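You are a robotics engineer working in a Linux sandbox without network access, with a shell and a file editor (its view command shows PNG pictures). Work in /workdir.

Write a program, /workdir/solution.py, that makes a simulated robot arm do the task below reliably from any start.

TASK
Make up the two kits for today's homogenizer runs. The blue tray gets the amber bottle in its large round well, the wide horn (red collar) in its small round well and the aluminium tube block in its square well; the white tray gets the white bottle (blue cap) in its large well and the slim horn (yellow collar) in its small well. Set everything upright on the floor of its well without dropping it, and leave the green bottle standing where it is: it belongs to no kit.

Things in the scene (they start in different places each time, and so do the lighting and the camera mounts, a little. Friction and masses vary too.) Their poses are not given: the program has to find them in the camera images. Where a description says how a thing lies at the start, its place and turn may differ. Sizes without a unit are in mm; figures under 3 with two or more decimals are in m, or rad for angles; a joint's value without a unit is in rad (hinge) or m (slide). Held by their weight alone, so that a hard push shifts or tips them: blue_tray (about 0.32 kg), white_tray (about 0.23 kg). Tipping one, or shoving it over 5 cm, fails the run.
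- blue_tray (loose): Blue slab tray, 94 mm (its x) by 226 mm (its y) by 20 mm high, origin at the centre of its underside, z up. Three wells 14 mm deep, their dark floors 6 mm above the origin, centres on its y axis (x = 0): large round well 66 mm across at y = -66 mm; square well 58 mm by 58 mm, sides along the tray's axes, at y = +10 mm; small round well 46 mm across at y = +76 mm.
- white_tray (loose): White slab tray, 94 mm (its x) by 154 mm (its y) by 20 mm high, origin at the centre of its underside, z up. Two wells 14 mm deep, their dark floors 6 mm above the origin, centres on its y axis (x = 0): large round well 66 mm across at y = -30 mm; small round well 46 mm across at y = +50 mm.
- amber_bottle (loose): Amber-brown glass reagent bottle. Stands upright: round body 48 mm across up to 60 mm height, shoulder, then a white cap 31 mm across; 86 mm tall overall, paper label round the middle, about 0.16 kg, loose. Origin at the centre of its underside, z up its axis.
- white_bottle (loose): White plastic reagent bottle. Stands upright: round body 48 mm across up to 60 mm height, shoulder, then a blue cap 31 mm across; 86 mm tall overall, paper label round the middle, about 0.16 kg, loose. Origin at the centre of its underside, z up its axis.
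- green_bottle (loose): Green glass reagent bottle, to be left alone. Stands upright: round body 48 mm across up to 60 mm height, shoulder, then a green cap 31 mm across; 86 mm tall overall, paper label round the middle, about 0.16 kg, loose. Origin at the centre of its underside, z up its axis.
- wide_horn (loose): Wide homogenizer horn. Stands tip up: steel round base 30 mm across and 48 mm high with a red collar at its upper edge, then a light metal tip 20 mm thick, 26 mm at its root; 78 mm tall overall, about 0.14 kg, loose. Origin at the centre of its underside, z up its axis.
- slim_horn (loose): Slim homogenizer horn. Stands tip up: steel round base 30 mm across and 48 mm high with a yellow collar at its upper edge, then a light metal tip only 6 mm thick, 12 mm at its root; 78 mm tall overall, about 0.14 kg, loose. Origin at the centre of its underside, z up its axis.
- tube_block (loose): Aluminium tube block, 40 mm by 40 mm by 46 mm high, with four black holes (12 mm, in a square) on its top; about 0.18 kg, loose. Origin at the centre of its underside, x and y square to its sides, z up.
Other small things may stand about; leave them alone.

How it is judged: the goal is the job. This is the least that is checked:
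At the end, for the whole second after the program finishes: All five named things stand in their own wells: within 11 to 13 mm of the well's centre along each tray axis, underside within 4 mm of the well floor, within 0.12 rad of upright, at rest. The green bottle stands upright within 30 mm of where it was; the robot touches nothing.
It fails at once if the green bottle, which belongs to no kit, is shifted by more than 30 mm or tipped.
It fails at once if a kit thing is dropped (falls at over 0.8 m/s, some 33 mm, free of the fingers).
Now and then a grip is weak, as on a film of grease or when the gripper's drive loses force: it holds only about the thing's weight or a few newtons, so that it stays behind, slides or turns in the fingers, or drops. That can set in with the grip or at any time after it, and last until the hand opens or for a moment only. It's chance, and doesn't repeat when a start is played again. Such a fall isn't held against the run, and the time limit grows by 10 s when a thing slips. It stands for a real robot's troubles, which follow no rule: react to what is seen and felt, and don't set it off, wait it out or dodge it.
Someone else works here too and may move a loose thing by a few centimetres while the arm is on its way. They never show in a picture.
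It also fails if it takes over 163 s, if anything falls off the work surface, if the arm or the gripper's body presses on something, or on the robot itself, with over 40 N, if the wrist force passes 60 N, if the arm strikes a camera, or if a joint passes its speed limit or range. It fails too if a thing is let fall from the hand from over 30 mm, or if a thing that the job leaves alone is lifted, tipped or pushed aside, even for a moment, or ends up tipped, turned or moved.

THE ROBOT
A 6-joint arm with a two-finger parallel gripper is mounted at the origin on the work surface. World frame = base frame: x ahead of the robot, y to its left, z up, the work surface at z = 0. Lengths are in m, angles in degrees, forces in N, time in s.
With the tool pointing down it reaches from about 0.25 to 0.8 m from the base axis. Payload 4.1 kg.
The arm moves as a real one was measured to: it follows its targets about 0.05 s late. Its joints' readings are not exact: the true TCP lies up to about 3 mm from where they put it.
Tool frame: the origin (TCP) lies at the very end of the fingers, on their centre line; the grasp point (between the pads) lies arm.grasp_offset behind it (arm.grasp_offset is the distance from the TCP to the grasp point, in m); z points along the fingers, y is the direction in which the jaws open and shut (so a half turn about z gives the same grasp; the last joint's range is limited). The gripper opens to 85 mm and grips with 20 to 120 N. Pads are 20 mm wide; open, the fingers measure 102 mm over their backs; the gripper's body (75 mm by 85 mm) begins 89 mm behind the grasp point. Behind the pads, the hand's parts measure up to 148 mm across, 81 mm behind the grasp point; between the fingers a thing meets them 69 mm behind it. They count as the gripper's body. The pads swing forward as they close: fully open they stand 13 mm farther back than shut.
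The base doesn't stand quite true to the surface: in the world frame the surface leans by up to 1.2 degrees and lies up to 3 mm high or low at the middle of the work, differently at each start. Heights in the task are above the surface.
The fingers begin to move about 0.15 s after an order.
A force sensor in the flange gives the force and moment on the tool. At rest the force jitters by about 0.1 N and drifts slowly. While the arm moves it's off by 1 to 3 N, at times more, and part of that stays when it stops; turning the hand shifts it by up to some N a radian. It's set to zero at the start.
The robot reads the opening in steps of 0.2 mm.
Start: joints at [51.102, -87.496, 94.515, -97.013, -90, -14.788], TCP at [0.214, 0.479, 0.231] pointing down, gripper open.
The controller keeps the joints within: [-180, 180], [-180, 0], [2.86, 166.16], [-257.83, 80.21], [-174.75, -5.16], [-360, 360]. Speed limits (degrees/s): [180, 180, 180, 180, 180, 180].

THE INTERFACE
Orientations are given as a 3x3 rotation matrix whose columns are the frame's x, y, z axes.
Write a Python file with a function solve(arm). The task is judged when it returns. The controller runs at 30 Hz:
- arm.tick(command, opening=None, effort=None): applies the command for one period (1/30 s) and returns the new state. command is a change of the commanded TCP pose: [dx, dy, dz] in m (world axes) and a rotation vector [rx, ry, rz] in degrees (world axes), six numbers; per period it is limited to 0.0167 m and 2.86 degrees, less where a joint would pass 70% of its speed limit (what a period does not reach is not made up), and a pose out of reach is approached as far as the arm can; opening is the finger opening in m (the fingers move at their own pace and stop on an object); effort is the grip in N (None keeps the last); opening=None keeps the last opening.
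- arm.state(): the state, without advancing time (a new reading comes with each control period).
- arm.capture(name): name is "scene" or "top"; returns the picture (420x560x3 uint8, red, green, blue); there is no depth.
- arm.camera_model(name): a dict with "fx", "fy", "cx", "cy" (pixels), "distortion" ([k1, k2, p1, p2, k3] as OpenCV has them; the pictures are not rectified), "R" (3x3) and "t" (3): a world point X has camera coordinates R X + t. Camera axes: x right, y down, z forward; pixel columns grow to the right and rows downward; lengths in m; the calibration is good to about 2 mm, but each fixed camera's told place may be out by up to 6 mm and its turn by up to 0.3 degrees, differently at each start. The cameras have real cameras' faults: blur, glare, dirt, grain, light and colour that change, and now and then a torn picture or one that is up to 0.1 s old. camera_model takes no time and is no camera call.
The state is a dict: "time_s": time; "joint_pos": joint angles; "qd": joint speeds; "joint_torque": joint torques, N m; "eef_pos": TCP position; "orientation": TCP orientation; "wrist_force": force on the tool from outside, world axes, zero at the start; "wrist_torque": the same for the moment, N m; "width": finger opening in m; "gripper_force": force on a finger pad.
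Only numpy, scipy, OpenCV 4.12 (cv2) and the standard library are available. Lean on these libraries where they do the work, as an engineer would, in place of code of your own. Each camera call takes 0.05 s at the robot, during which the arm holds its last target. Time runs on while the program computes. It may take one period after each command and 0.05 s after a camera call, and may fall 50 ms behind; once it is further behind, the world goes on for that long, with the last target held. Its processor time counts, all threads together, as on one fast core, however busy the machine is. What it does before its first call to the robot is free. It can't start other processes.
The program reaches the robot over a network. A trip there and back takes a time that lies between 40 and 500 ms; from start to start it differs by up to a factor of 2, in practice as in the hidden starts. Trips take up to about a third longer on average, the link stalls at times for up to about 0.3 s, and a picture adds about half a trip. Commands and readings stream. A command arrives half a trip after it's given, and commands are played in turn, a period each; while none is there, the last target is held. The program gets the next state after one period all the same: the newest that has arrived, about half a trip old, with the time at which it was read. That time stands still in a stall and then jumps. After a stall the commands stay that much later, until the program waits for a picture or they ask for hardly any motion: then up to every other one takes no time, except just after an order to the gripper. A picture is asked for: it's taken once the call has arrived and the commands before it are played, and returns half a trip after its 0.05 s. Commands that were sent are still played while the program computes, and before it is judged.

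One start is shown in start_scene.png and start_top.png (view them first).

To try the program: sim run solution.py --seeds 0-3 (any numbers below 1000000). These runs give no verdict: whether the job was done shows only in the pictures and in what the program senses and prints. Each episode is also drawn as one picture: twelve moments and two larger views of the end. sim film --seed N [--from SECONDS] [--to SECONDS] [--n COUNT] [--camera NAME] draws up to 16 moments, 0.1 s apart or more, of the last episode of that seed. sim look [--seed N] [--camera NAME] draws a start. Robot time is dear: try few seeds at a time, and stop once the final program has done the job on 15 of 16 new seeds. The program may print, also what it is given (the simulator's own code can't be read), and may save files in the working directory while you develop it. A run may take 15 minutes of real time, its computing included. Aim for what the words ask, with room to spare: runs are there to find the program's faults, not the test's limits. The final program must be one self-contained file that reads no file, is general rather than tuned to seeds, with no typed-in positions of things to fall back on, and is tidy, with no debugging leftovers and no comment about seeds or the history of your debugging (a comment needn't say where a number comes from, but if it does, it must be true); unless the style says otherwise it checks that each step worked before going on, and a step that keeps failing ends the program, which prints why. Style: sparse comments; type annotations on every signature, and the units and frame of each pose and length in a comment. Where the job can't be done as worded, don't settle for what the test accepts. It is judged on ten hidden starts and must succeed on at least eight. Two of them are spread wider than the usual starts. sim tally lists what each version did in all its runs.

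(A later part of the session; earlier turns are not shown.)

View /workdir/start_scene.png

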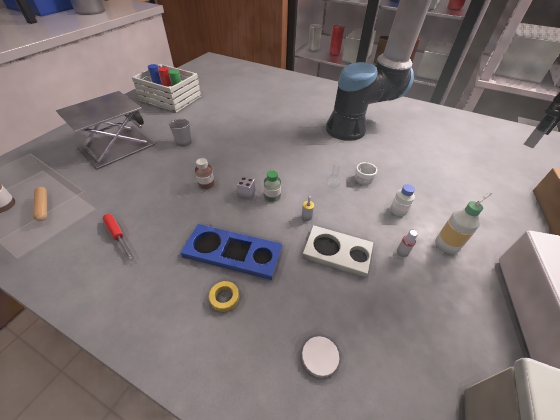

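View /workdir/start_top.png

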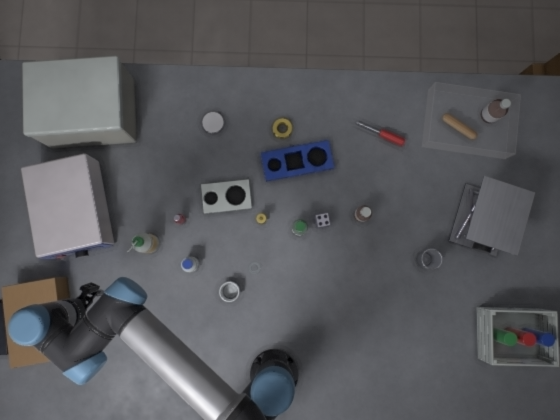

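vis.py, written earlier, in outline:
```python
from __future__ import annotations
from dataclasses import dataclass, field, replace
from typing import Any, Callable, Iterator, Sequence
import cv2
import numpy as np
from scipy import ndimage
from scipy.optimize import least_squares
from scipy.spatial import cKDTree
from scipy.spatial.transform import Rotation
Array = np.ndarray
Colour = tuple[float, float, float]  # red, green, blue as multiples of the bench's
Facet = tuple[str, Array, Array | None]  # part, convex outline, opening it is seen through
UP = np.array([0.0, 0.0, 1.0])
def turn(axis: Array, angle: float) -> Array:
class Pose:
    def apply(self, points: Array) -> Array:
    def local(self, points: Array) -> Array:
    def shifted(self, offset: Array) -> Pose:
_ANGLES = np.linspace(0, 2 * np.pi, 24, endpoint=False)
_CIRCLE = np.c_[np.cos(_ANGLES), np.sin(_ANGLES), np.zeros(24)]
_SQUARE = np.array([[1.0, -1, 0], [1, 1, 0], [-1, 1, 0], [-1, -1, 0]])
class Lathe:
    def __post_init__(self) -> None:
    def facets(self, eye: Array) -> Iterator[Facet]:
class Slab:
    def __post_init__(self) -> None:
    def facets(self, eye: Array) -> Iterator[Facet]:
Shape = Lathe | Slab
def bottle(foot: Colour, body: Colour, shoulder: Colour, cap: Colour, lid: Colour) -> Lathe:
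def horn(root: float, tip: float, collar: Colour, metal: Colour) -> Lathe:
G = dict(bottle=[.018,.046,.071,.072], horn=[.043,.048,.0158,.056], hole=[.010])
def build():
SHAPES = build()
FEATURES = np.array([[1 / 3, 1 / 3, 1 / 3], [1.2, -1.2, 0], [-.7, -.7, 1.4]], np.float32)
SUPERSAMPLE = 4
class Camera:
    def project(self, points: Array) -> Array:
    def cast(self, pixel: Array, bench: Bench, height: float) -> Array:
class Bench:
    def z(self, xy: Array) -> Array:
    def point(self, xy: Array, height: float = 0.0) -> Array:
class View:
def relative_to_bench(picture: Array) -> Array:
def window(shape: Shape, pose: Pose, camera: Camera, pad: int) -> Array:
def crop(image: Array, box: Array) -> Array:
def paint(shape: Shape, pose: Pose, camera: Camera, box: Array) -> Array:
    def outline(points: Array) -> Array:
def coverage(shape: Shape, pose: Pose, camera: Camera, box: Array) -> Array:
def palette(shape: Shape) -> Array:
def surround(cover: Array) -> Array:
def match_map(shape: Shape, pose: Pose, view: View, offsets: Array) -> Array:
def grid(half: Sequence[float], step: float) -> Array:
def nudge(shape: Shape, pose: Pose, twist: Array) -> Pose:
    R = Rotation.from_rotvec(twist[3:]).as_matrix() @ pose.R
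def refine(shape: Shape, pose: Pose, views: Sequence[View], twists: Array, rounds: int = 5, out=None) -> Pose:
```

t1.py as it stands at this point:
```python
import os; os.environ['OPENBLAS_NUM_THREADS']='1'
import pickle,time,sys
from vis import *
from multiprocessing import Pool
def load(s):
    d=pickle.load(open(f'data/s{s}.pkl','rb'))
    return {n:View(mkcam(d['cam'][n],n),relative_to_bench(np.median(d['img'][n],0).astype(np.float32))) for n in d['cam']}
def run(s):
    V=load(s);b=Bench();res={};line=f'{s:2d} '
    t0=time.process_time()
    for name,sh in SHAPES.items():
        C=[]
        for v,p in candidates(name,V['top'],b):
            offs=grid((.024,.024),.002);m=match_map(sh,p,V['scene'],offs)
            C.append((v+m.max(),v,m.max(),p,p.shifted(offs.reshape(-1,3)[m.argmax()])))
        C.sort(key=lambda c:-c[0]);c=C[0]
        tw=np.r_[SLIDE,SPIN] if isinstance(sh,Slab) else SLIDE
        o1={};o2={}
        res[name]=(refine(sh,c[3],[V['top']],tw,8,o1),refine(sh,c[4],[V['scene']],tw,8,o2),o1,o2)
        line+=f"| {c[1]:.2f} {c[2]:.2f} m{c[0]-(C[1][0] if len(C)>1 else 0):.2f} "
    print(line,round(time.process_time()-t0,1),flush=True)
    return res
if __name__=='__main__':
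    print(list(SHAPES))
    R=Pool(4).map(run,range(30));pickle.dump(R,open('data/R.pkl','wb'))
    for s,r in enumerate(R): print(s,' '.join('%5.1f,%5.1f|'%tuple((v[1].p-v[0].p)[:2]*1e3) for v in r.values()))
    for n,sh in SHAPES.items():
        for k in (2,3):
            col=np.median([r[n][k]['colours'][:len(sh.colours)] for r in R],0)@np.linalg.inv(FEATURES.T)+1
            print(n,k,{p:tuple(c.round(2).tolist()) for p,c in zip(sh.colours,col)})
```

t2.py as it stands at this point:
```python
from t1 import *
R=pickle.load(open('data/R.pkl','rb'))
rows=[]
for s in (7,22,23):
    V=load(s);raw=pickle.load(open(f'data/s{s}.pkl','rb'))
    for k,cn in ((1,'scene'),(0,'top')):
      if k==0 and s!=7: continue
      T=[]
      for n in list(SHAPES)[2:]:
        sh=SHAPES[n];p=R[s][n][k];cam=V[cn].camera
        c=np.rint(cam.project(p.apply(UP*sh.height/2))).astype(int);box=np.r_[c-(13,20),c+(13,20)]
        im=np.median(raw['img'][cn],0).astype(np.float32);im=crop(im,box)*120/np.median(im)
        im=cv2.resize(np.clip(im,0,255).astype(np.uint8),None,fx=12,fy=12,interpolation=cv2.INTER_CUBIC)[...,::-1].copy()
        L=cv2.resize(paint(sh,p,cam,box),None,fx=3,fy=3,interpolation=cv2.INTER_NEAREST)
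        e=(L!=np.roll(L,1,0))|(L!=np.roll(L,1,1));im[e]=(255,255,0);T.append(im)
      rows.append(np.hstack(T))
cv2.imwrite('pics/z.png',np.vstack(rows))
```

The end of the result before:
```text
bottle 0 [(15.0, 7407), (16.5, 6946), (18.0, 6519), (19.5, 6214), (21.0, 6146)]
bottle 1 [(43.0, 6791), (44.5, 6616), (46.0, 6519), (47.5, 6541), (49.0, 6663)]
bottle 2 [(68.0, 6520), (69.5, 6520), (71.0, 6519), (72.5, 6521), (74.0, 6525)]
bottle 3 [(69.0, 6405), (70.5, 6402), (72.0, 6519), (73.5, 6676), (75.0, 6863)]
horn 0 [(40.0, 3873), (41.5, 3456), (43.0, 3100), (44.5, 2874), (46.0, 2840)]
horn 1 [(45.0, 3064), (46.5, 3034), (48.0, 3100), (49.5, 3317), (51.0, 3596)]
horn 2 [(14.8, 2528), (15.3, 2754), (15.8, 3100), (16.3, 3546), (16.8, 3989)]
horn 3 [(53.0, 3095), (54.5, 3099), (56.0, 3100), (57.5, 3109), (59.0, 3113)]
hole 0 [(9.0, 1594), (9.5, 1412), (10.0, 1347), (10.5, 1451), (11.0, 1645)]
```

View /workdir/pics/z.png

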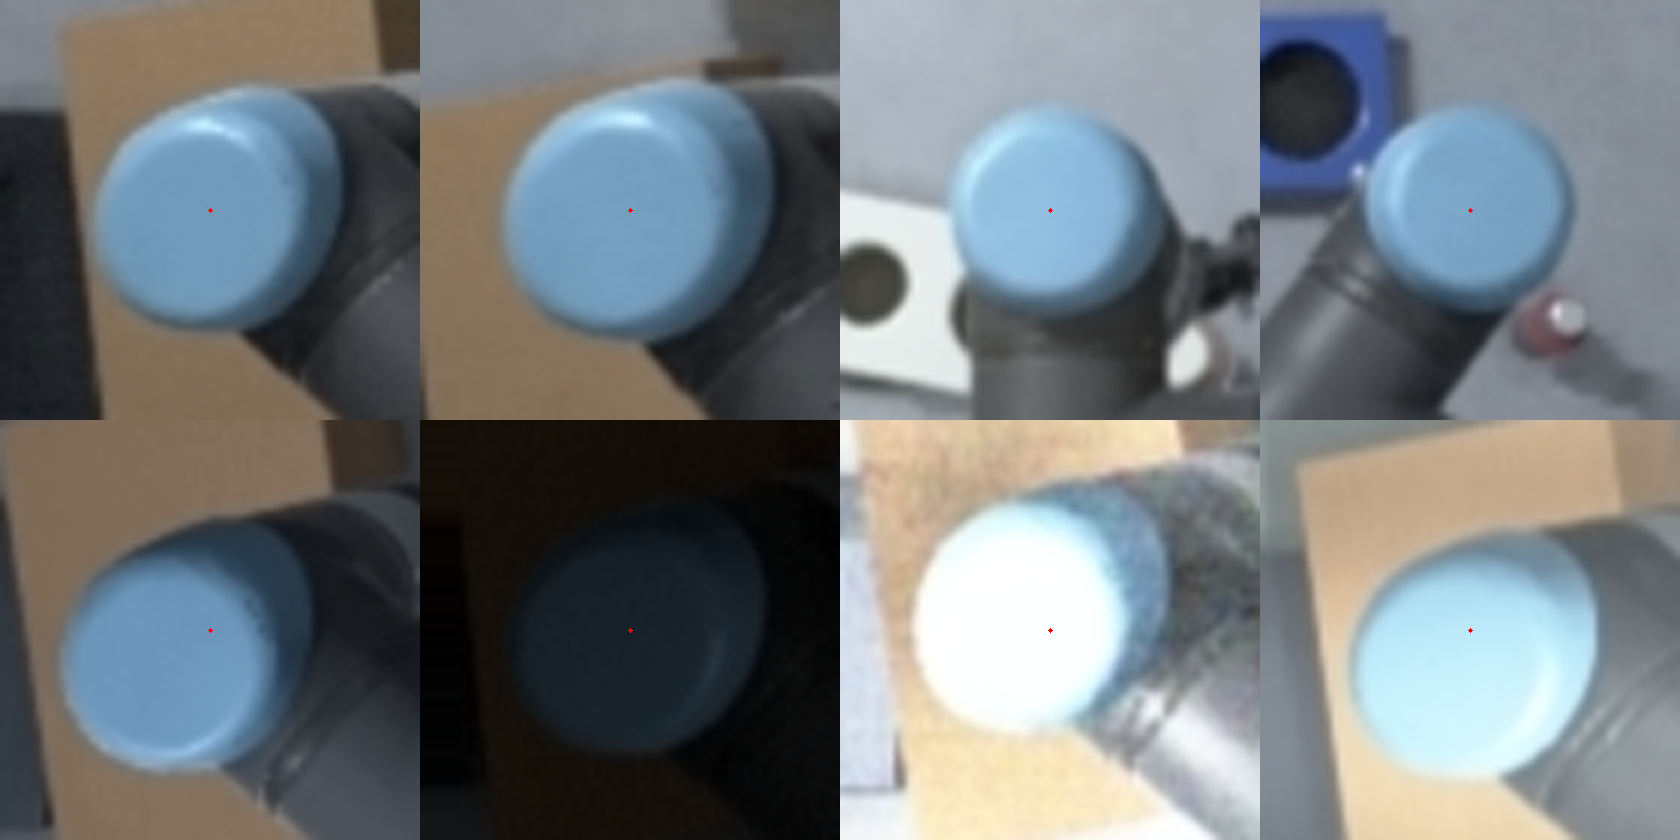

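```bash
cd /workdir; sed -i 's/G = dict(bottle=.*/G = dict(bottle=[.020,.047,.071,.070], horn=[.045,.048,.015,.056], hole=[.010])/' vis.py; python3 t1.py > t1.log; head -61 t1.log | cut -c1-170; cat > t4.py <<'E'
from t1 import *
R=pickle.load(open('data/R.pkl','rb'))
rows=[]
for s in (5,22,9,8,20,14):
    V=load(s);M={}
    for k,n in enumerate(('top','scene')):
        F=cv2.GaussianBlur(V[n].image,(0,0),.8)
        M[n]=F
    T=[]
    for n in M:
        F=M[n];d=np.sqrt((F**2).sum(-1));g=np.sqrt(sum((cv2.Sobel(F,-1,a,1-a)**2).sum(-1) for a in (0,1)))/8
        T.append(np.dstack([np.clip(d*600,0,255),np.clip(g*4000,0,255),np.clip(np.hypot(F[...,1],F[...,2])*1200,0,255)]).astype(np.uint8)[90:330,80:520])
    rows.append(np.hstack(T))
cv2.imwrite('pics/z.png',np.hstack([np.vstack(rows[:3]),np.vstack(rows[3:])]))
E
python3 t4.py
```

View /workdir/pics/z.png

```text
['blue_tray', 'white_tray', 'amber_bottle', 'white_bottle', 'green_bottle', 'wide_horn', 'slim_horn', 'tube_block']
 4 | 0.93 0.89 m0.41 | 0.90 0.90 m0.42 | 0.81 0.73 m0.39 | 0.73 0.75 m0.74 | 0.84 0.60 m0.94 | 0.70 0.86 m0.48 | 0.90 0.79 m0.39 | 0.66 0.63 m0.63  2.4
 2 | 0.94 0.95 m0.36 | 0.89 0.88 m0.48 | 0.82 0.78 m0.66 | 0.70 0.82 m0.81 | 0.61 0.75 m0.88 | 0.64 0.70 m0.33 | 0.87 0.92 m0.52 | 0.48 0.74 m0.51  2.5
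 6 | 0.91 0.86 m0.36 | 0.86 0.86 m0.38 | 0.85 0.76 m0.46 | 0.85 0.82 m0.79 | 0.87 0.45 m0.81 | 0.68 0.81 m0.50 | 0.91 0.90 m0.53 | 0.47 0.68 m0.50  2.5
 0 | 0.88 0.87 m0.37 | 0.89 0.90 m0.44 | 0.85 0.84 m0.60 | 0.84 0.87 m0.77 | 0.73 0.73 m0.92 | 0.76 0.82 m0.53 | 0.89 0.89 m0.51 | 0.59 0.63 m0.46  2.6
 5 | 0.91 0.88 m0.32 | 0.83 0.88 m0.42 | 0.78 0.81 m0.59 | 0.79 0.82 m0.92 | 0.79 0.77 m0.92 | 0.61 0.75 m0.23 | 0.86 0.73 m0.25 | 0.57 0.61 m0.40  2.5
 3 | 0.91 0.94 m0.39 | 0.89 0.88 m0.44 | 0.81 0.79 m0.54 | 0.67 0.82 m0.77 | 0.77 0.60 m0.78 | 0.65 0.77 m0.30 | 0.89 0.92 m0.44 | 0.48 0.61 m0.32  2.5
 7 | 0.92 0.94 m0.36 | 0.92 0.92 m0.48 | 0.80 0.84 m0.55 | 0.85 0.80 m0.90 | 0.82 0.88 m1.06 | 0.85 0.77 m0.53 | 0.87 0.93 m0.47 | 0.64 0.77 m0.70  2.5
 1 | 0.92 0.92 m0.35 | 0.89 0.88 m0.38 | 0.84 0.73 m0.57 | 0.86 0.88 m1.12 | 0.76 0.85 m0.80 | 0.77 0.85 m0.53 | 0.87 0.90 m0.47 | 0.58 0.71 m0.51  2.5
10 | 0.95 0.95 m0.40 | 0.91 0.92 m0.48 | 0.86 0.91 m0.74 | 0.86 0.82 m0.98 | 0.84 0.84 m0.96 | 0.80 0.79 m0.59 | 0.88 0.90 m0.46 | 0.52 0.71 m0.56  2.5
 8 | 0.94 0.92 m0.41 | 0.86 0.84 m0.37 | 0.77 0.83 m0.56 | 0.77 0.51 m0.53 | 0.83 0.53 m0.79 | 0.60 0.86 m0.41 | 0.90 0.91 m0.47 | 0.52 0.64 m0.48  2.5
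12 | 0.94 0.93 m0.42 | 0.91 0.92 m0.45 | 0.79 0.80 m0.46 | 0.69 0.79 m0.77 | 0.84 0.83 m1.08 | 0.76 0.51 m0.07 | 0.86 0.89 m0.41 | 0.45 0.73 m0.43  2.5
14 | 0.92 0.95 m0.40 | 0.84 0.85 m0.33 | 0.79 0.81 m0.47 | 0.70 0.83 m0.49 | 0.85 0.84 m1.23 | 0.66 0.81 m0.51 | 0.89 0.91 m0.53 | 0.44 0.57 m0.34  2.5
11 | 0.88 0.88 m0.36 | 0.80 0.91 m0.46 | 0.48 0.78 m0.30 | 0.85 0.82 m0.91 | 0.80 0.78 m1.15 | 0.51 0.79 m0.25 | 0.85 0.88 m0.40 | 0.46 0.67 m0.33  2.6
13 | 0.92 0.92 m0.35 | 0.87 0.87 m0.40 | 0.80 0.85 m0.57 | 0.67 0.17 m0.14 | 0.86 0.84 m1.05 | 0.72 0.75 m0.38 | 0.90 0.88 m0.42 | 0.58 0.73 m0.64  2.6
 9 | 0.92 0.94 m0.38 | 0.84 0.74 m0.37 | 0.71 0.75 m0.49 | 0.77 0.77 m0.95 | 0.80 0.48 m0.74 | 0.60 0.81 m0.27 | 0.72 0.88 m0.30 | 0.44 0.53 m0.30  2.6
15 | 0.92 0.93 m0.34 | 0.82 0.84 m0.36 | 0.76 0.77 m0.43 | 0.82 0.85 m0.99 | 0.67 0.79 m1.46 | 0.74 0.65 m0.32 | 0.89 0.89 m0.48 | 0.43 0.72 m0.51  2.7
20 | 0.93 0.72 m0.37 | 0.84 0.89 m0.34 | 0.83 0.78 m0.52 | 0.77 0.83 m0.88 | 0.84 0.63 m1.01 | 0.77 0.82 m0.54 | 0.88 0.89 m0.40 | 0.45 0.68 m0.30  2.5
16 | 0.91 0.86 m0.34 | 0.92 0.91 m0.47 | 0.82 0.85 m0.52 | 0.84 0.83 m1.04 | 0.72 0.73 m1.14 | 0.76 0.82 m0.51 | 0.89 0.92 m0.47 | 0.54 0.70 m0.55  2.6
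18 | 0.92 0.93 m0.40 | 0.90 0.89 m0.42 | 0.63 0.67 m0.42 | 0.86 0.85 m1.01 | 0.73 0.57 m0.68 | 0.72 0.85 m0.40 | 0.82 0.89 m0.40 | 0.68 0.50 m0.40  2.6
22 | 0.88 0.91 m0.30 | 0.87 0.82 m0.46 | 0.80 0.83 m0.56 | 0.82 0.82 m1.01 | 0.82 0.82 m1.14 | 0.67 0.77 m0.65 | 0.81 0.88 m0.39 | 0.48 0.69 m0.57  2.8
21 | 0.86 0.94 m0.36 | 0.91 0.93 m0.50 | 0.81 0.76 m0.44 | 0.84 0.87 m0.97 | 0.76 0.85 m1.13 | 0.57 0.77 m0.47 | 0.88 0.93 m0.53 | 0.60 0.71 m0.45  2.8
19 | 0.92 0.89 m0.41 | 0.92 0.92 m0.49 | 0.77 0.83 m0.51 | 0.76 0.86 m0.87 | 0.68 0.74 m1.43 | 0.78 0.78 m0.47 | 0.87 0.93 m0.43 | 0.42 0.69 m0.47  2.8
17 | 0.91 0.84 m0.32 | 0.90 0.88 m0.43 | 0.76 0.79 m0.50 | 0.77 0.84 m0.86 | 0.84 0.85 m1.04 | 0.74 0.79 m0.45 | 0.90 0.92 m0.48 | 0.52 0.63 m0.31  2.9
23 | 0.93 0.96 m0.40 | 0.88 0.91 m0.45 | 0.86 0.88 m0.60 | 0.84 0.87 m1.02 | 0.77 0.85 m1.18 | 0.80 0.82 m0.56 | 0.88 0.92 m0.45 | 0.45 0.64 m0.41  2.9
28 | 0.91 0.91 m0.36 | 0.85 0.89 m0.38 | 0.86 0.79 m0.48 | 0.81 0.75 m0.71 | 0.69 0.80 m1.00 | 0.69 0.71 m0.43 | 0.87 0.93 m0.54 | 0.50 0.67 m0.42  2.8
24 | 0.95 0.96 m0.37 | 0.90 0.93 m0.46 | 0.85 0.83 m0.80 | 0.70 0.81 m0.82 | 0.81 0.84 m1.12 | 0.71 0.77 m0.28 | 0.83 0.86 m0.31 | 0.59 0.59 m0.45  3.0
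26 | 0.90 0.82 m0.37 | 0.89 0.92 m0.48 | 0.78 0.81 m0.62 | 0.84 0.81 m0.93 | 0.80 0.63 m0.86 | 0.71 0.72 m0.38 | 0.88 0.89 m0.44 | 0.56 0.63 m0.46  3.0
29 | 0.88 0.93 m0.35 | 0.89 0.85 m0.46 | 0.86 0.82 m0.63 | 0.79 0.81 m0.69 | 0.83 0.76 m1.02 | 0.80 0.79 m0.46 | 0.89 0.90 m0.46 | 0.55 0.45 m0.38  2.9
27 | 0.88 0.88 m0.31 | 0.90 0.84 m0.39 | 0.79 0.79 m0.46 | 0.75 0.81 m0.89 | 0.84 0.81 m1.07 | 0.82 0.74 m0.44 | 0.90 0.88 m0.49 | 0.53 0.74 m0.67  2.9
25 | 0.90 0.89 m0.33 | 0.89 0.88 m0.44 | 0.79 0.83 m0.45 | 0.82 0.82 m0.91 | 0.80 0.80 m1.23 | 0.65 0.74 m0.37 | 0.87 0.89 m0.52 | 0.43 0.63 m0.35  3.0
0 -15.8, -3.9| -12.1, -4.7| -19.8, -4.2| -13.8, -6.0| -24.2, -1.4| -17.8, -1.9| -17.3, -6.4|  -8.7, -4.1|
1  10.6, -5.9|  10.2,-10.5|   6.7,-11.5|  10.9, -6.5|  11.7, -5.8|   8.0,-11.0|  10.5, -7.9|  10.0, -9.7|
2 -10.5,  1.4|  -5.1,  6.8|  -0.6, 13.4| -10.0,  1.5| -10.1,  0.9|  -0.1, 10.3|  -6.6,  2.7|  -3.5,  5.1|
3   0.7,  7.2|   1.1,  5.1|   1.2,  6.1|   5.8,  6.5|   4.1,  6.6|   5.4,  9.0|   2.7,  7.1|   5.9,  7.3|
4  -2.0,  1.4|   1.7, -0.9|  -4.2,-10.3|  -2.6, -6.8|  -6.2, -2.3|   0.4, -2.3|  -5.2, -1.0|  -7.4,  1.6|
5   4.0, -0.2|  -1.7, -1.7|  -3.5, -2.4|   3.2, -1.8|  -0.2, -3.3|   5.5, -2.1| -10.3, -1.6|  10.5,  1.1|
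6   2.5,  3.4|   4.6,  4.3|  -1.2,  3.0|   1.7,  2.5|  -0.4,  2.7|   4.7,  2.1|   1.2,  2.4|   0.7,  1.5|
7  -4.4,  2.3|  -7.6,  4.4|  -9.1,  5.1|   0.7,  8.6|  -6.6,  3.4|  -2.7,  4.2|  -9.3,  5.3|  -5.2,  2.5|
8   6.9,  0.6|   5.6,  4.6|   7.6,  1.8|   4.4,  3.5|   4.6,  3.6|   7.2,  4.2|   6.5,  2.8|   5.2,  2.6|
9  -8.6,  3.3|  -8.6, -0.4| -11.8,  0.0|  -8.9,  2.6|  -7.4,  2.4|  -8.8,  1.2| -11.8,  2.4|  -9.3,  0.1|
10  -0.6,  2.6|   3.8,  5.2|   2.3,  3.5|  -2.2,  2.5|   4.1,  4.1|  -0.5,  2.6|   1.4,  2.5|  -7.7,  3.2|
11   8.1, -2.3|   4.9,  0.5|   7.7,  0.5|   6.3, -1.0|   8.9, -2.0|  10.1, -0.7|   6.8, -1.6|   9.4, -1.8|
12  -1.9, -2.8|   1.4, -4.6|  -0.7, -1.7|  -2.5, -6.3|   5.9, -2.5| -11.7,-12.8|   6.1, -2.9|   2.5, -2.5|
13  -7.9, -0.2|  -7.9, -2.0|  -9.5, -1.9|  23.7, 21.2|  -9.3, -1.4|  -9.8, -2.3|  -7.0,  0.4|  -9.5, -2.2|
14   1.4, -1.3|   2.3, -1.8|   0.9, -1.7|   0.9, -1.1|   2.6, -2.5|   2.1, -0.8|   5.6, -1.8|   3.5, -1.8|
15   1.3, -4.5|   5.2,  2.1|   6.5,  2.1|   9.4,  3.4|  -0.3, -4.1|  10.8, 10.7|   2.0, -3.7|   1.9, -3.9|
16   6.4, 12.8|   8.4,  8.9|   8.4,  9.7|  10.7,  8.0|   5.9, 12.6|   7.7, 11.9|   7.3, 11.0|   5.0, 13.4|
17   6.0, -6.6|  11.2, -5.3|   6.0, -7.4|   4.5, -5.4|  16.3, -2.7|  16.2, -5.2|   9.3, -7.0|  10.5, -6.0|
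18  -1.2, -1.4|  -1.4, -2.3|   4.1, -1.1|   1.3,  1.8|   6.7, -0.4|   4.7,  1.4|   1.4, -0.5|   3.3,  0.0|
19  -6.3, -3.7|  -9.5, -4.1|  -9.3, -2.5|  -8.2, -3.1|  -4.2, -2.4| -10.4, -0.7|  -8.7, -4.4|  -5.4, -3.5|
20  -2.5,  2.2|   1.4,  2.3|  -5.6,  0.9|   5.7,  2.5|  -4.1,  1.3|  -0.9,  1.5|   6.0,  3.6|   1.5,  3.2|
21  -8.0, -8.0| -10.6,-10.0| -12.7, -8.9| -16.1,-14.1| -14.1, -8.3| -12.1, -9.9| -14.4,-12.4| -10.3, -8.5|
22  -1.8,  7.7|  -0.8,  6.0|  -3.6,  5.1|  -4.1,  6.9|  -3.6,  5.3|  -1.5,  6.0|  -1.4,  4.0|  -2.5,  7.0|
23  -5.9,  6.9|  -6.0,  5.6|  -8.5,  2.3|  -4.0,  6.2|  -6.3,  5.2|  -4.6,  7.0|  -3.1,  6.9|  -6.3,  5.6|
24   6.3, -4.7|   1.9, -7.0|   3.3, -5.9|   2.2, -6.0|   6.4, -4.7|   8.7, -4.6|   3.1, -6.9|  10.3, -1.7|
25   7.4, -1.4|   2.8, -0.5|   4.0, -1.3|   1.1, -2.8|   3.7, -1.8|   3.3, -1.0|   2.4, -1.1|   7.2, -1.1|
26  11.7,  4.4|  12.5,  7.8|  15.0,  7.1|  14.8,  7.3|  13.5,  2.9|  15.2,  5.8|  13.6,  2.8|  13.1,  6.1|
27  -2.2,  8.7|  -5.3,  6.1|  -4.8,  7.0|  -2.5,  6.9|  -3.6,  6.2|  -0.4,  9.6|   2.3, 15.4|  -0.2, 10.7|
28   0.4, -1.8|   0.2, -0.4|   0.2, -0.4|   1.9,  1.1|   1.5, -0.5|   2.2,  1.3|   1.3,  0.0|   0.8, -0.6|
29  12.3, -3.4|   4.7, -3.3|   1.9, -6.2|  -6.9,-12.0|   9.7, -2.5|   9.3, -3.6|   0.5, -6.5|  12.4, -1.6|
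```

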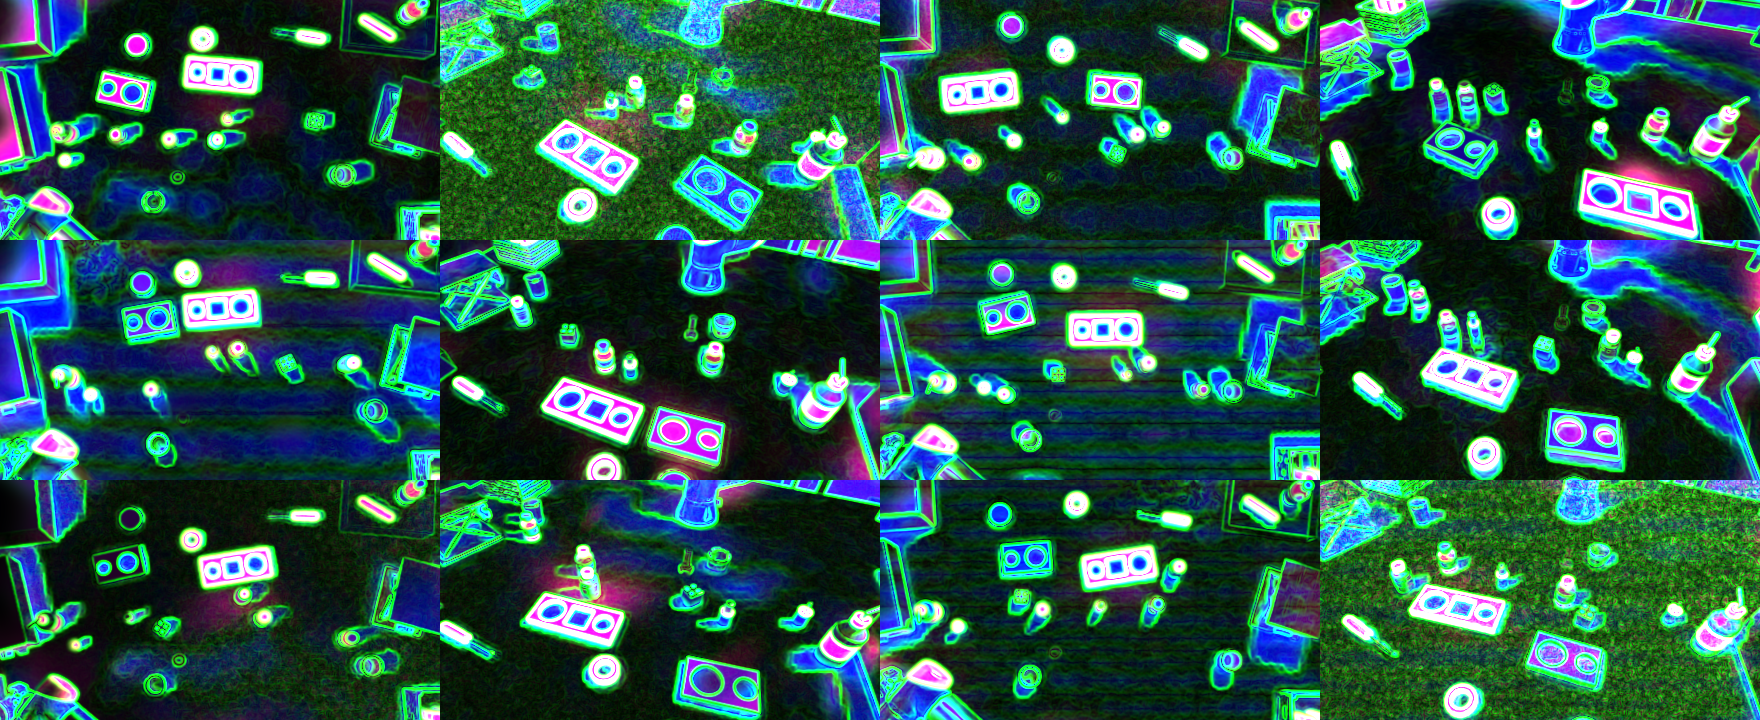

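```bash
cd /workdir; cat > exp2.py <<'E'
import numpy as np, pickle
from scipy.spatial.transform import Rotation as Rot
def solve(arm):
    s=arm.state(); P=[s['eef_pos'].copy(),Rot.from_matrix(s['orientation'])]
    shots=[]
    cam={n:arm.camera_model(n) for n in('scene','top')}
    def move(p,R,op=None,shot=True):
        p=np.array(p);d=p-P[0];rv=(R*P[1].inv()).as_rotvec(degrees=True)
        n=int(max(np.linalg.norm(d)/.013,np.linalg.norm(rv)/2.)*1.5)+4
        u=np.linspace(0,1,n+1);u=u*u*(3-2*u)
        for k,du in enumerate(np.diff(u)): arm.tick(np.r_[d*du,rv*du],opening=op)
        P[0]=p;P[1]=R
        if not shot: return
        for k in range(9): arm.tick(np.zeros(6))
        im={n:[arm.capture(n) for _ in range(3)] for n in('scene','top')}
        st=arm.state();shots.append((st,im));print((st['eef_pos']-p).round(4),st['joint_pos'].round(0))
    D=lambda yaw,tilt=0:Rot.from_euler('z',yaw,degrees=True)*Rot.from_euler('y',-tilt,degrees=True)*Rot.from_euler('x',180,degrees=True)
    move([.21,.44,.28],D(66),shot=False)
    move([.27,0,.25],D(20))
    move([.5,.17,.13],D(20))
    move([.5,-.2,.13],D(20))
    move([.36,0,.13],D(20))
    pickle.dump((shots,cam),open('/workdir/data/c_%.5f.pkl'%cam['top']['t'][0],'wb'))
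E
sim run exp2.py --seeds 4-13 | grep -v drawn | cut -c1-220 | head -40;  python3 - <<'E'
import pickle,os,cv2,numpy as np
from vis import *
T=[]
for s in range(4,14):
    d=pickle.load(open(f'data/s{s}.pkl','rb'));os.rename('data/c_%.5f.pkl'%d['cam']['top']['t'][0],f'data/c{s}.pkl')
    shots,cam=pickle.load(open(f'data/c{s}.pkl','rb'));C=mkcam(cam['top'],'top');col=[]
    for st,im in shots:
        u=C.project(st['eef_pos']+UP*.365)
        p=cv2.resize(cv2.getRectSubPix(im['top'][0],(60,60),tuple(u))[...,::-1],None,fx=3,fy=3,interpolation=cv2.INTER_CUBIC);cv2.circle(p,(90,90),2,(0,0,255),-1);col.append(p)
    T.append(np.vstack(col))
top=np.hstack(T)
cv2.imwrite('pics/z.png',np.vstack([top,cv2.resize(np.hstack([shots[0][1]['top'][0],shots[0][1]['scene'][0]])[...,::-1],(1800,675))]))
E
```

View /workdir/pics/z.png

```text
seed 4: ran (14.16 s)
  peaks (forces smoothed over 0.04 s; joint_speed as a share of its limit): {'wrist_N': 2.27, 'joint_speed': 0.43}
  printed:
    [-0. -0.  0.] [ -30. -127.  119.  -82.  -90.  -50.]
    [-0.  0.  0.] [   4.  -84.  106. -112.  -90.  -16.]
    [-0. -0.  0.] [ -36.  -82.  104. -112.  -90.  -56.]
    [-0. -0.  0.] [ -22. -109.  128. -109.  -90.  -42.]
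seed 5: ran (13.12 s)
  peaks (forces smoothed over 0.04 s; joint_speed as a share of its limit): {'wrist_N': 2.27, 'joint_speed': 0.43}
  printed:
    [-0. -0.  0.] [ -30. -127.  119.  -82.  -90.  -50.]
    [-0. -0.  0.] [   4.  -84.  106. -112.  -90.  -16.]
    [-0. -0.  0.] [ -36.  -82.  104. -112.  -90.  -56.]
    [ 0. -0.  0.] [ -22. -109.  128. -109.  -90.  -42.]
seed 6: ran (12.37 s)
  peaks (forces smoothed over 0.04 s; joint_speed as a share of its limit): {'wrist_N': 2.27, 'joint_speed': 0.43}
  printed:
    [ 0. -0. -0.] [ -30. -127.  119.  -82.  -90.  -50.]
    [-0.  0. -0.] [   4.  -84.  106. -112.  -90.  -16.]
    [ 0. -0. -0.] [ -36.  -82.  104. -112.  -90.  -56.]
    [-0.  0. -0.] [ -22. -109.  128. -109.  -90.  -42.]
seed 7: ran (12.46 s)
  peaks (forces smoothed over 0.04 s; joint_speed as a share of its limit): {'wrist_N': 2.26, 'joint_speed': 0.43}
  printed:
    [-0. -0.  0.] [ -30. -127.  119.  -82.  -90.  -50.]
    [-0. -0.  0.] [   4.  -84.  106. -112.  -90.  -16.]
    [-0. -0.  0.] [ -36.  -82.  104. -112.  -90.  -56.]
    [-0. -0. -0.] [ -22. -109.  128. -109.  -90.  -42.]
seed 8: ran (13.95 s)
  peaks (forces smoothed over 0.04 s; joint_speed as a share of its limit): {'wrist_N': 2.27, 'joint_speed': 0.43}
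  printed:
    [-0. -0. -0.] [ -30. -127.  119.  -82.  -90.  -50.]
    [-0. -0. -0.] [   4.  -84.  106. -112.  -90.  -16.]
    [-0. -0. -0.] [ -36.  -82.  104. -112.  -90.  -56.]
    [-0. -0. -0.] [ -22. -109.  128. -109.  -90.  -42.]
seed 9: ran (13.71 s)
  peaks (forces smoothed over 0.04 s; joint_speed as a share of its limit): {'wrist_N': 3.73, 'joint_speed': 0.43}
  printed:
    [ 0.  0. -0.] [ -30. -127.  119.  -82.  -90.  -50.]
    [ 0.  0. -0.] [   4.  -84.  106. -112.  -90.  -16.]
```

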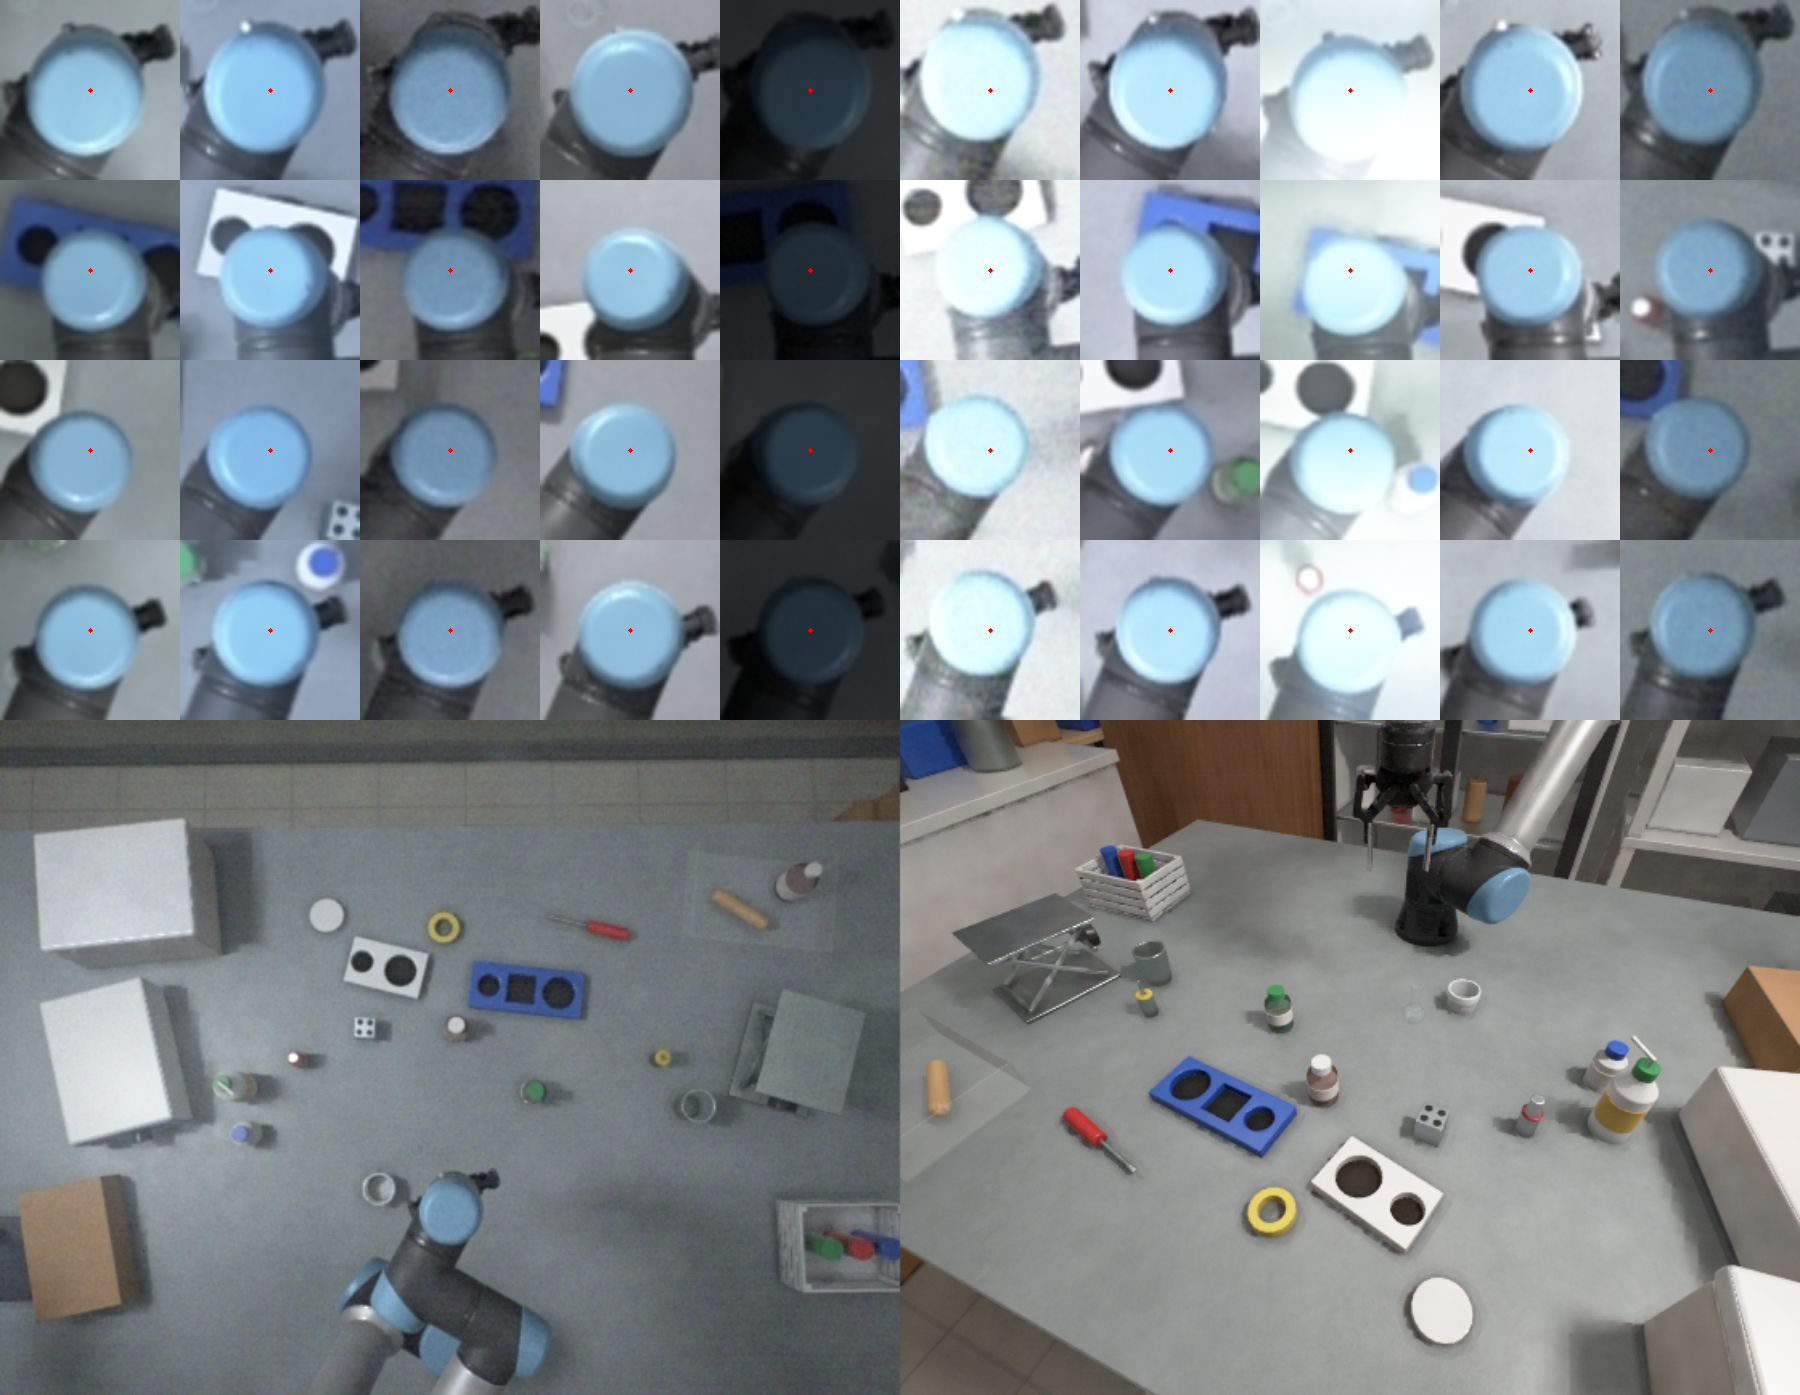

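```bash
cd /workdir; cat > t5.py <<'E'
from t1 import *
D=[]
for s in range(4,14):
    shots,cam=pickle.load(open(f'data/c{s}.pkl','rb'));C=mkcam(cam['top'],'top')
    D.append([(st['eef_pos'],View(C,relative_to_bench(np.median(im['top'],0).astype(np.float32)))) for st,im in shots])
def test(a):
    r0,h,r1,b,r2=a
    sh=Lathe([(0,r0,h,r1,'skirt','skirt'),(h,r1,h+b,r2,'rim','top')],dict(skirt=(.6,.8,.95),rim=(.9,1.2,1.4),top=(1.1,1.4,1.55)))
    cost=0;E=[];cols=[];sc=[]
    for d in D:
        e=[]
        for p,v in d:
            P=Pose(p+UP*(.368-h-b),np.eye(3));offs=grid((.02,.02),.001);m=match_map(sh,P,v,offs);o={};sc.append(m.max())
            Q=refine(sh,P.shifted(offs.reshape(-1,3)[m.argmax()]),[v],SLIDE,8,o);cost+=o['cost'];e.append((Q.p-P.p)[:2]*1e3);cols.append(o['colours'][:3])
        E.append(e)
    E=np.array(E);rel=E-E[:,3:];
    return a,round(cost),rel.mean(0)[:3].round(1).tolist(),rel.std(0)[:3].round(1).tolist(),E[:,3].mean(0).round(1),E,np.median(cols,0)@np.linalg.inv(FEATURES.T)+1,sc
with Pool(4) as P:
    out=P.map(test,[(r0,h,r1,.005,r2) for r0,r1 in((.037,.035),(.038,.036),(.0365,.0365),(.039,.037),(.036,.034)) for h in (.015,.03) for r2 in(.028,.031)])
for o in out: print(*o[:5])
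o=min(out,key=lambda o:o[1]);print(o[5].reshape(10,-1).round(1),o[6],np.round(o[7],2))
E
python3 t5.py
```

```text
(0.037, 0.015, 0.035, 0.005, 0.028) 9910 [[0.5, 1.2], [-1.2, -2.1], [-0.6, 2.3]] [[1.9, 2.5], [0.8, 1.9], [1.8, 1.4]] [-2.8  3.1]
(0.037, 0.015, 0.035, 0.005, 0.031) 9626 [[3.1, 1.3], [-1.3, -2.1], [-0.7, 2.5]] [[10.3, 2.7], [0.9, 2.1], [1.7, 1.3]] [-2.9  3.1]
(0.037, 0.03, 0.035, 0.005, 0.028) 9746 [[0.3, 0.8], [-1.0, -2.1], [-0.4, 2.1]] [[1.3, 1.4], [1.2, 2.1], [2.2, 2.2]] [-2.9  3.2]
(0.037, 0.03, 0.035, 0.005, 0.031) 9484 [[3.0, 1.4], [-1.5, -2.7], [-0.9, 2.9]] [[10.0, 2.7], [0.6, 1.7], [1.4, 0.8]] [-3.   3.1]
(0.038, 0.015, 0.036, 0.005, 0.028) 11514 [[2.4, 1.1], [-1.4, -2.2], [-0.7, 2.4]] [[6.6, 2.4], [0.8, 1.9], [1.7, 1.5]] [-2.5  3. ]
(0.038, 0.015, 0.036, 0.005, 0.031) 10856 [[3.2, 1.3], [-1.7, -2.4], [-0.9, 2.5]] [[10.2, 2.9], [0.8, 1.8], [1.7, 1.6]] [-2.6  2.9]
(0.038, 0.03, 0.036, 0.005, 0.028) 11525 [[0.7, 1.0], [-1.0, -2.1], [-0.5, 1.9]] [[1.9, 2.3], [1.4, 2.1], [2.2, 2.3]] [-2.5  3.1]
(0.038, 0.03, 0.036, 0.005, 0.031) 10809 [[3.2, 1.2], [-1.6, -2.7], [-1.0, 2.8]] [[10.1, 2.7], [0.6, 1.8], [1.3, 0.6]] [-2.8  3.1]
(0.0365, 0.015, 0.0365, 0.005, 0.028) 11202 [[3.8, 1.1], [-1.4, -2.2], [-0.9, 2.4]] [[9.9, 2.8], [0.7, 2.2], [1.8, 1.6]] [-2.4  3.2]
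(0.0365, 0.015, 0.0365, 0.005, 0.031) 10335 [[3.7, 1.3], [-1.3, -2.0], [-0.9, 2.5]] [[10.7, 3.0], [1.1, 2.7], [1.7, 1.5]] [-2.8  3.1]
(0.0365, 0.03, 0.0365, 0.005, 0.028) 11437 [[3.7, 1.1], [-1.3, -2.4], [-0.5, 1.9]] [[10.0, 2.8], [0.8, 2.0], [1.9, 2.1]] [-2.4  3.2]
(0.0365, 0.03, 0.0365, 0.005, 0.031) 10490 [[3.8, 1.3], [-1.6, -2.7], [-1.0, 2.7]] [[10.7, 3.0], [0.6, 1.8], [1.4, 0.7]] [-2.8  3.1]
(0.039, 0.015, 0.037, 0.005, 0.028) 13478 [[0.2, 0.7], [-1.3, -2.2], [-0.6, 2.0]] [[0.7, 1.8], [1.0, 2.0], [1.7, 1.7]] [-2.1  3. ]
(0.039, 0.015, 0.037, 0.005, 0.031) 12353 [[3.5, 1.3], [-1.8, -2.5], [-1.2, 2.8]] [[10.5, 3.2], [0.6, 2.0], [1.2, 0.6]] [-2.4  2.9]
(0.039, 0.03, 0.037, 0.005, 0.028) 13605 [[0.2, 0.6], [-0.9, -2.0], [-0.8, 2.4]] [[1.0, 2.0], [1.4, 2.2], [1.5, 0.9]] [-2.1  3.1]
(0.039, 0.03, 0.037, 0.005, 0.031) 12346 [[3.4, 1.2], [-1.6, -2.6], [-1.0, 2.6]] [[10.3, 2.9], [0.7, 1.9], [1.3, 0.7]] [-2.5  3. ]
(0.036, 0.015, 0.034, 0.005, 0.028) 8625 [[2.0, 1.2], [-0.7, -1.6], [-0.2, 1.9]] [[7.4, 2.3], [1.2, 1.9], [1.8, 1.6]] [-3.1  3.2]
(0.036, 0.015, 0.034, 0.005, 0.031) 8501 [[2.7, 1.3], [-0.8, -1.7], [-0.3, 2.0]] [[10.2, 2.6], [1.2, 1.8], [1.7, 1.5]] [-3.1  3.2]
(0.036, 0.03, 0.034, 0.005, 0.028) 8562 [[0.4, 1.2], [-0.8, -2.2], [-0.3, 2.3]] [[2.6, 1.8], [1.2, 2.0], [2.3, 1.8]] [-3.2  3.3]
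(0.036, 0.03, 0.034, 0.005, 0.031) 8472 [[2.8, 1.4], [-0.7, -2.1], [-0.2, 2.3]] [[9.9, 2.7], [1.2, 1.9], [2.3, 1.7]] [-3.2  3.3]
[[ -9.1   4.6  -9.9  -2.  -10.7   5.   -8.8   3.4]
 [ -3.4   7.1  -4.4   4.2  -4.8   9.8  -3.1   6.6]
 [ -8.2   2.4  -9.5  -3.3  -6.6   4.8  -7.9   1.8]
 [ -0.5   2.4  -2.5   0.1   0.9   4.4   0.    1.4]
 [ -4.4  -2.4  -4.3  -6.4  -4.8  -1.6  -3.1  -3.6]
 [  2.5   9.4   3.5   9.6   8.4   6.6   3.3   8.8]
 [ -4.8   4.2  -5.    1.2  -5.6   6.5  -4.1   4.1]
 [ 22.5   8.8  -9.2  -0.1 -13.6   4.1 -10.   -0.4]
 [ -0.6   1.8   0.8   1.   -1.    5.1  -0.8   2.1]
 [  1.5   8.9   1.2   7.3   3.1  11.8   2.3   8.9]] [[0.6378498  0.78302018 0.8757629 ]
 [0.97384366 1.14806516 1.26083937]
 [0.99889222 1.22761471 1.34400325]] [0.87 0.87 0.89 0.9  0.88 0.83 0.89 0.88 0.9  0.86 0.9  0.92 0.9  0.86
 0.9  0.9  0.88 0.84 0.89 0.9  0.67 0.59 0.62 0.61 0.72 0.69 0.85 0.79
 0.44 0.36 0.59 0.42 0.87 0.85 0.76 0.85 0.91 0.91 0.85 0.91]
```

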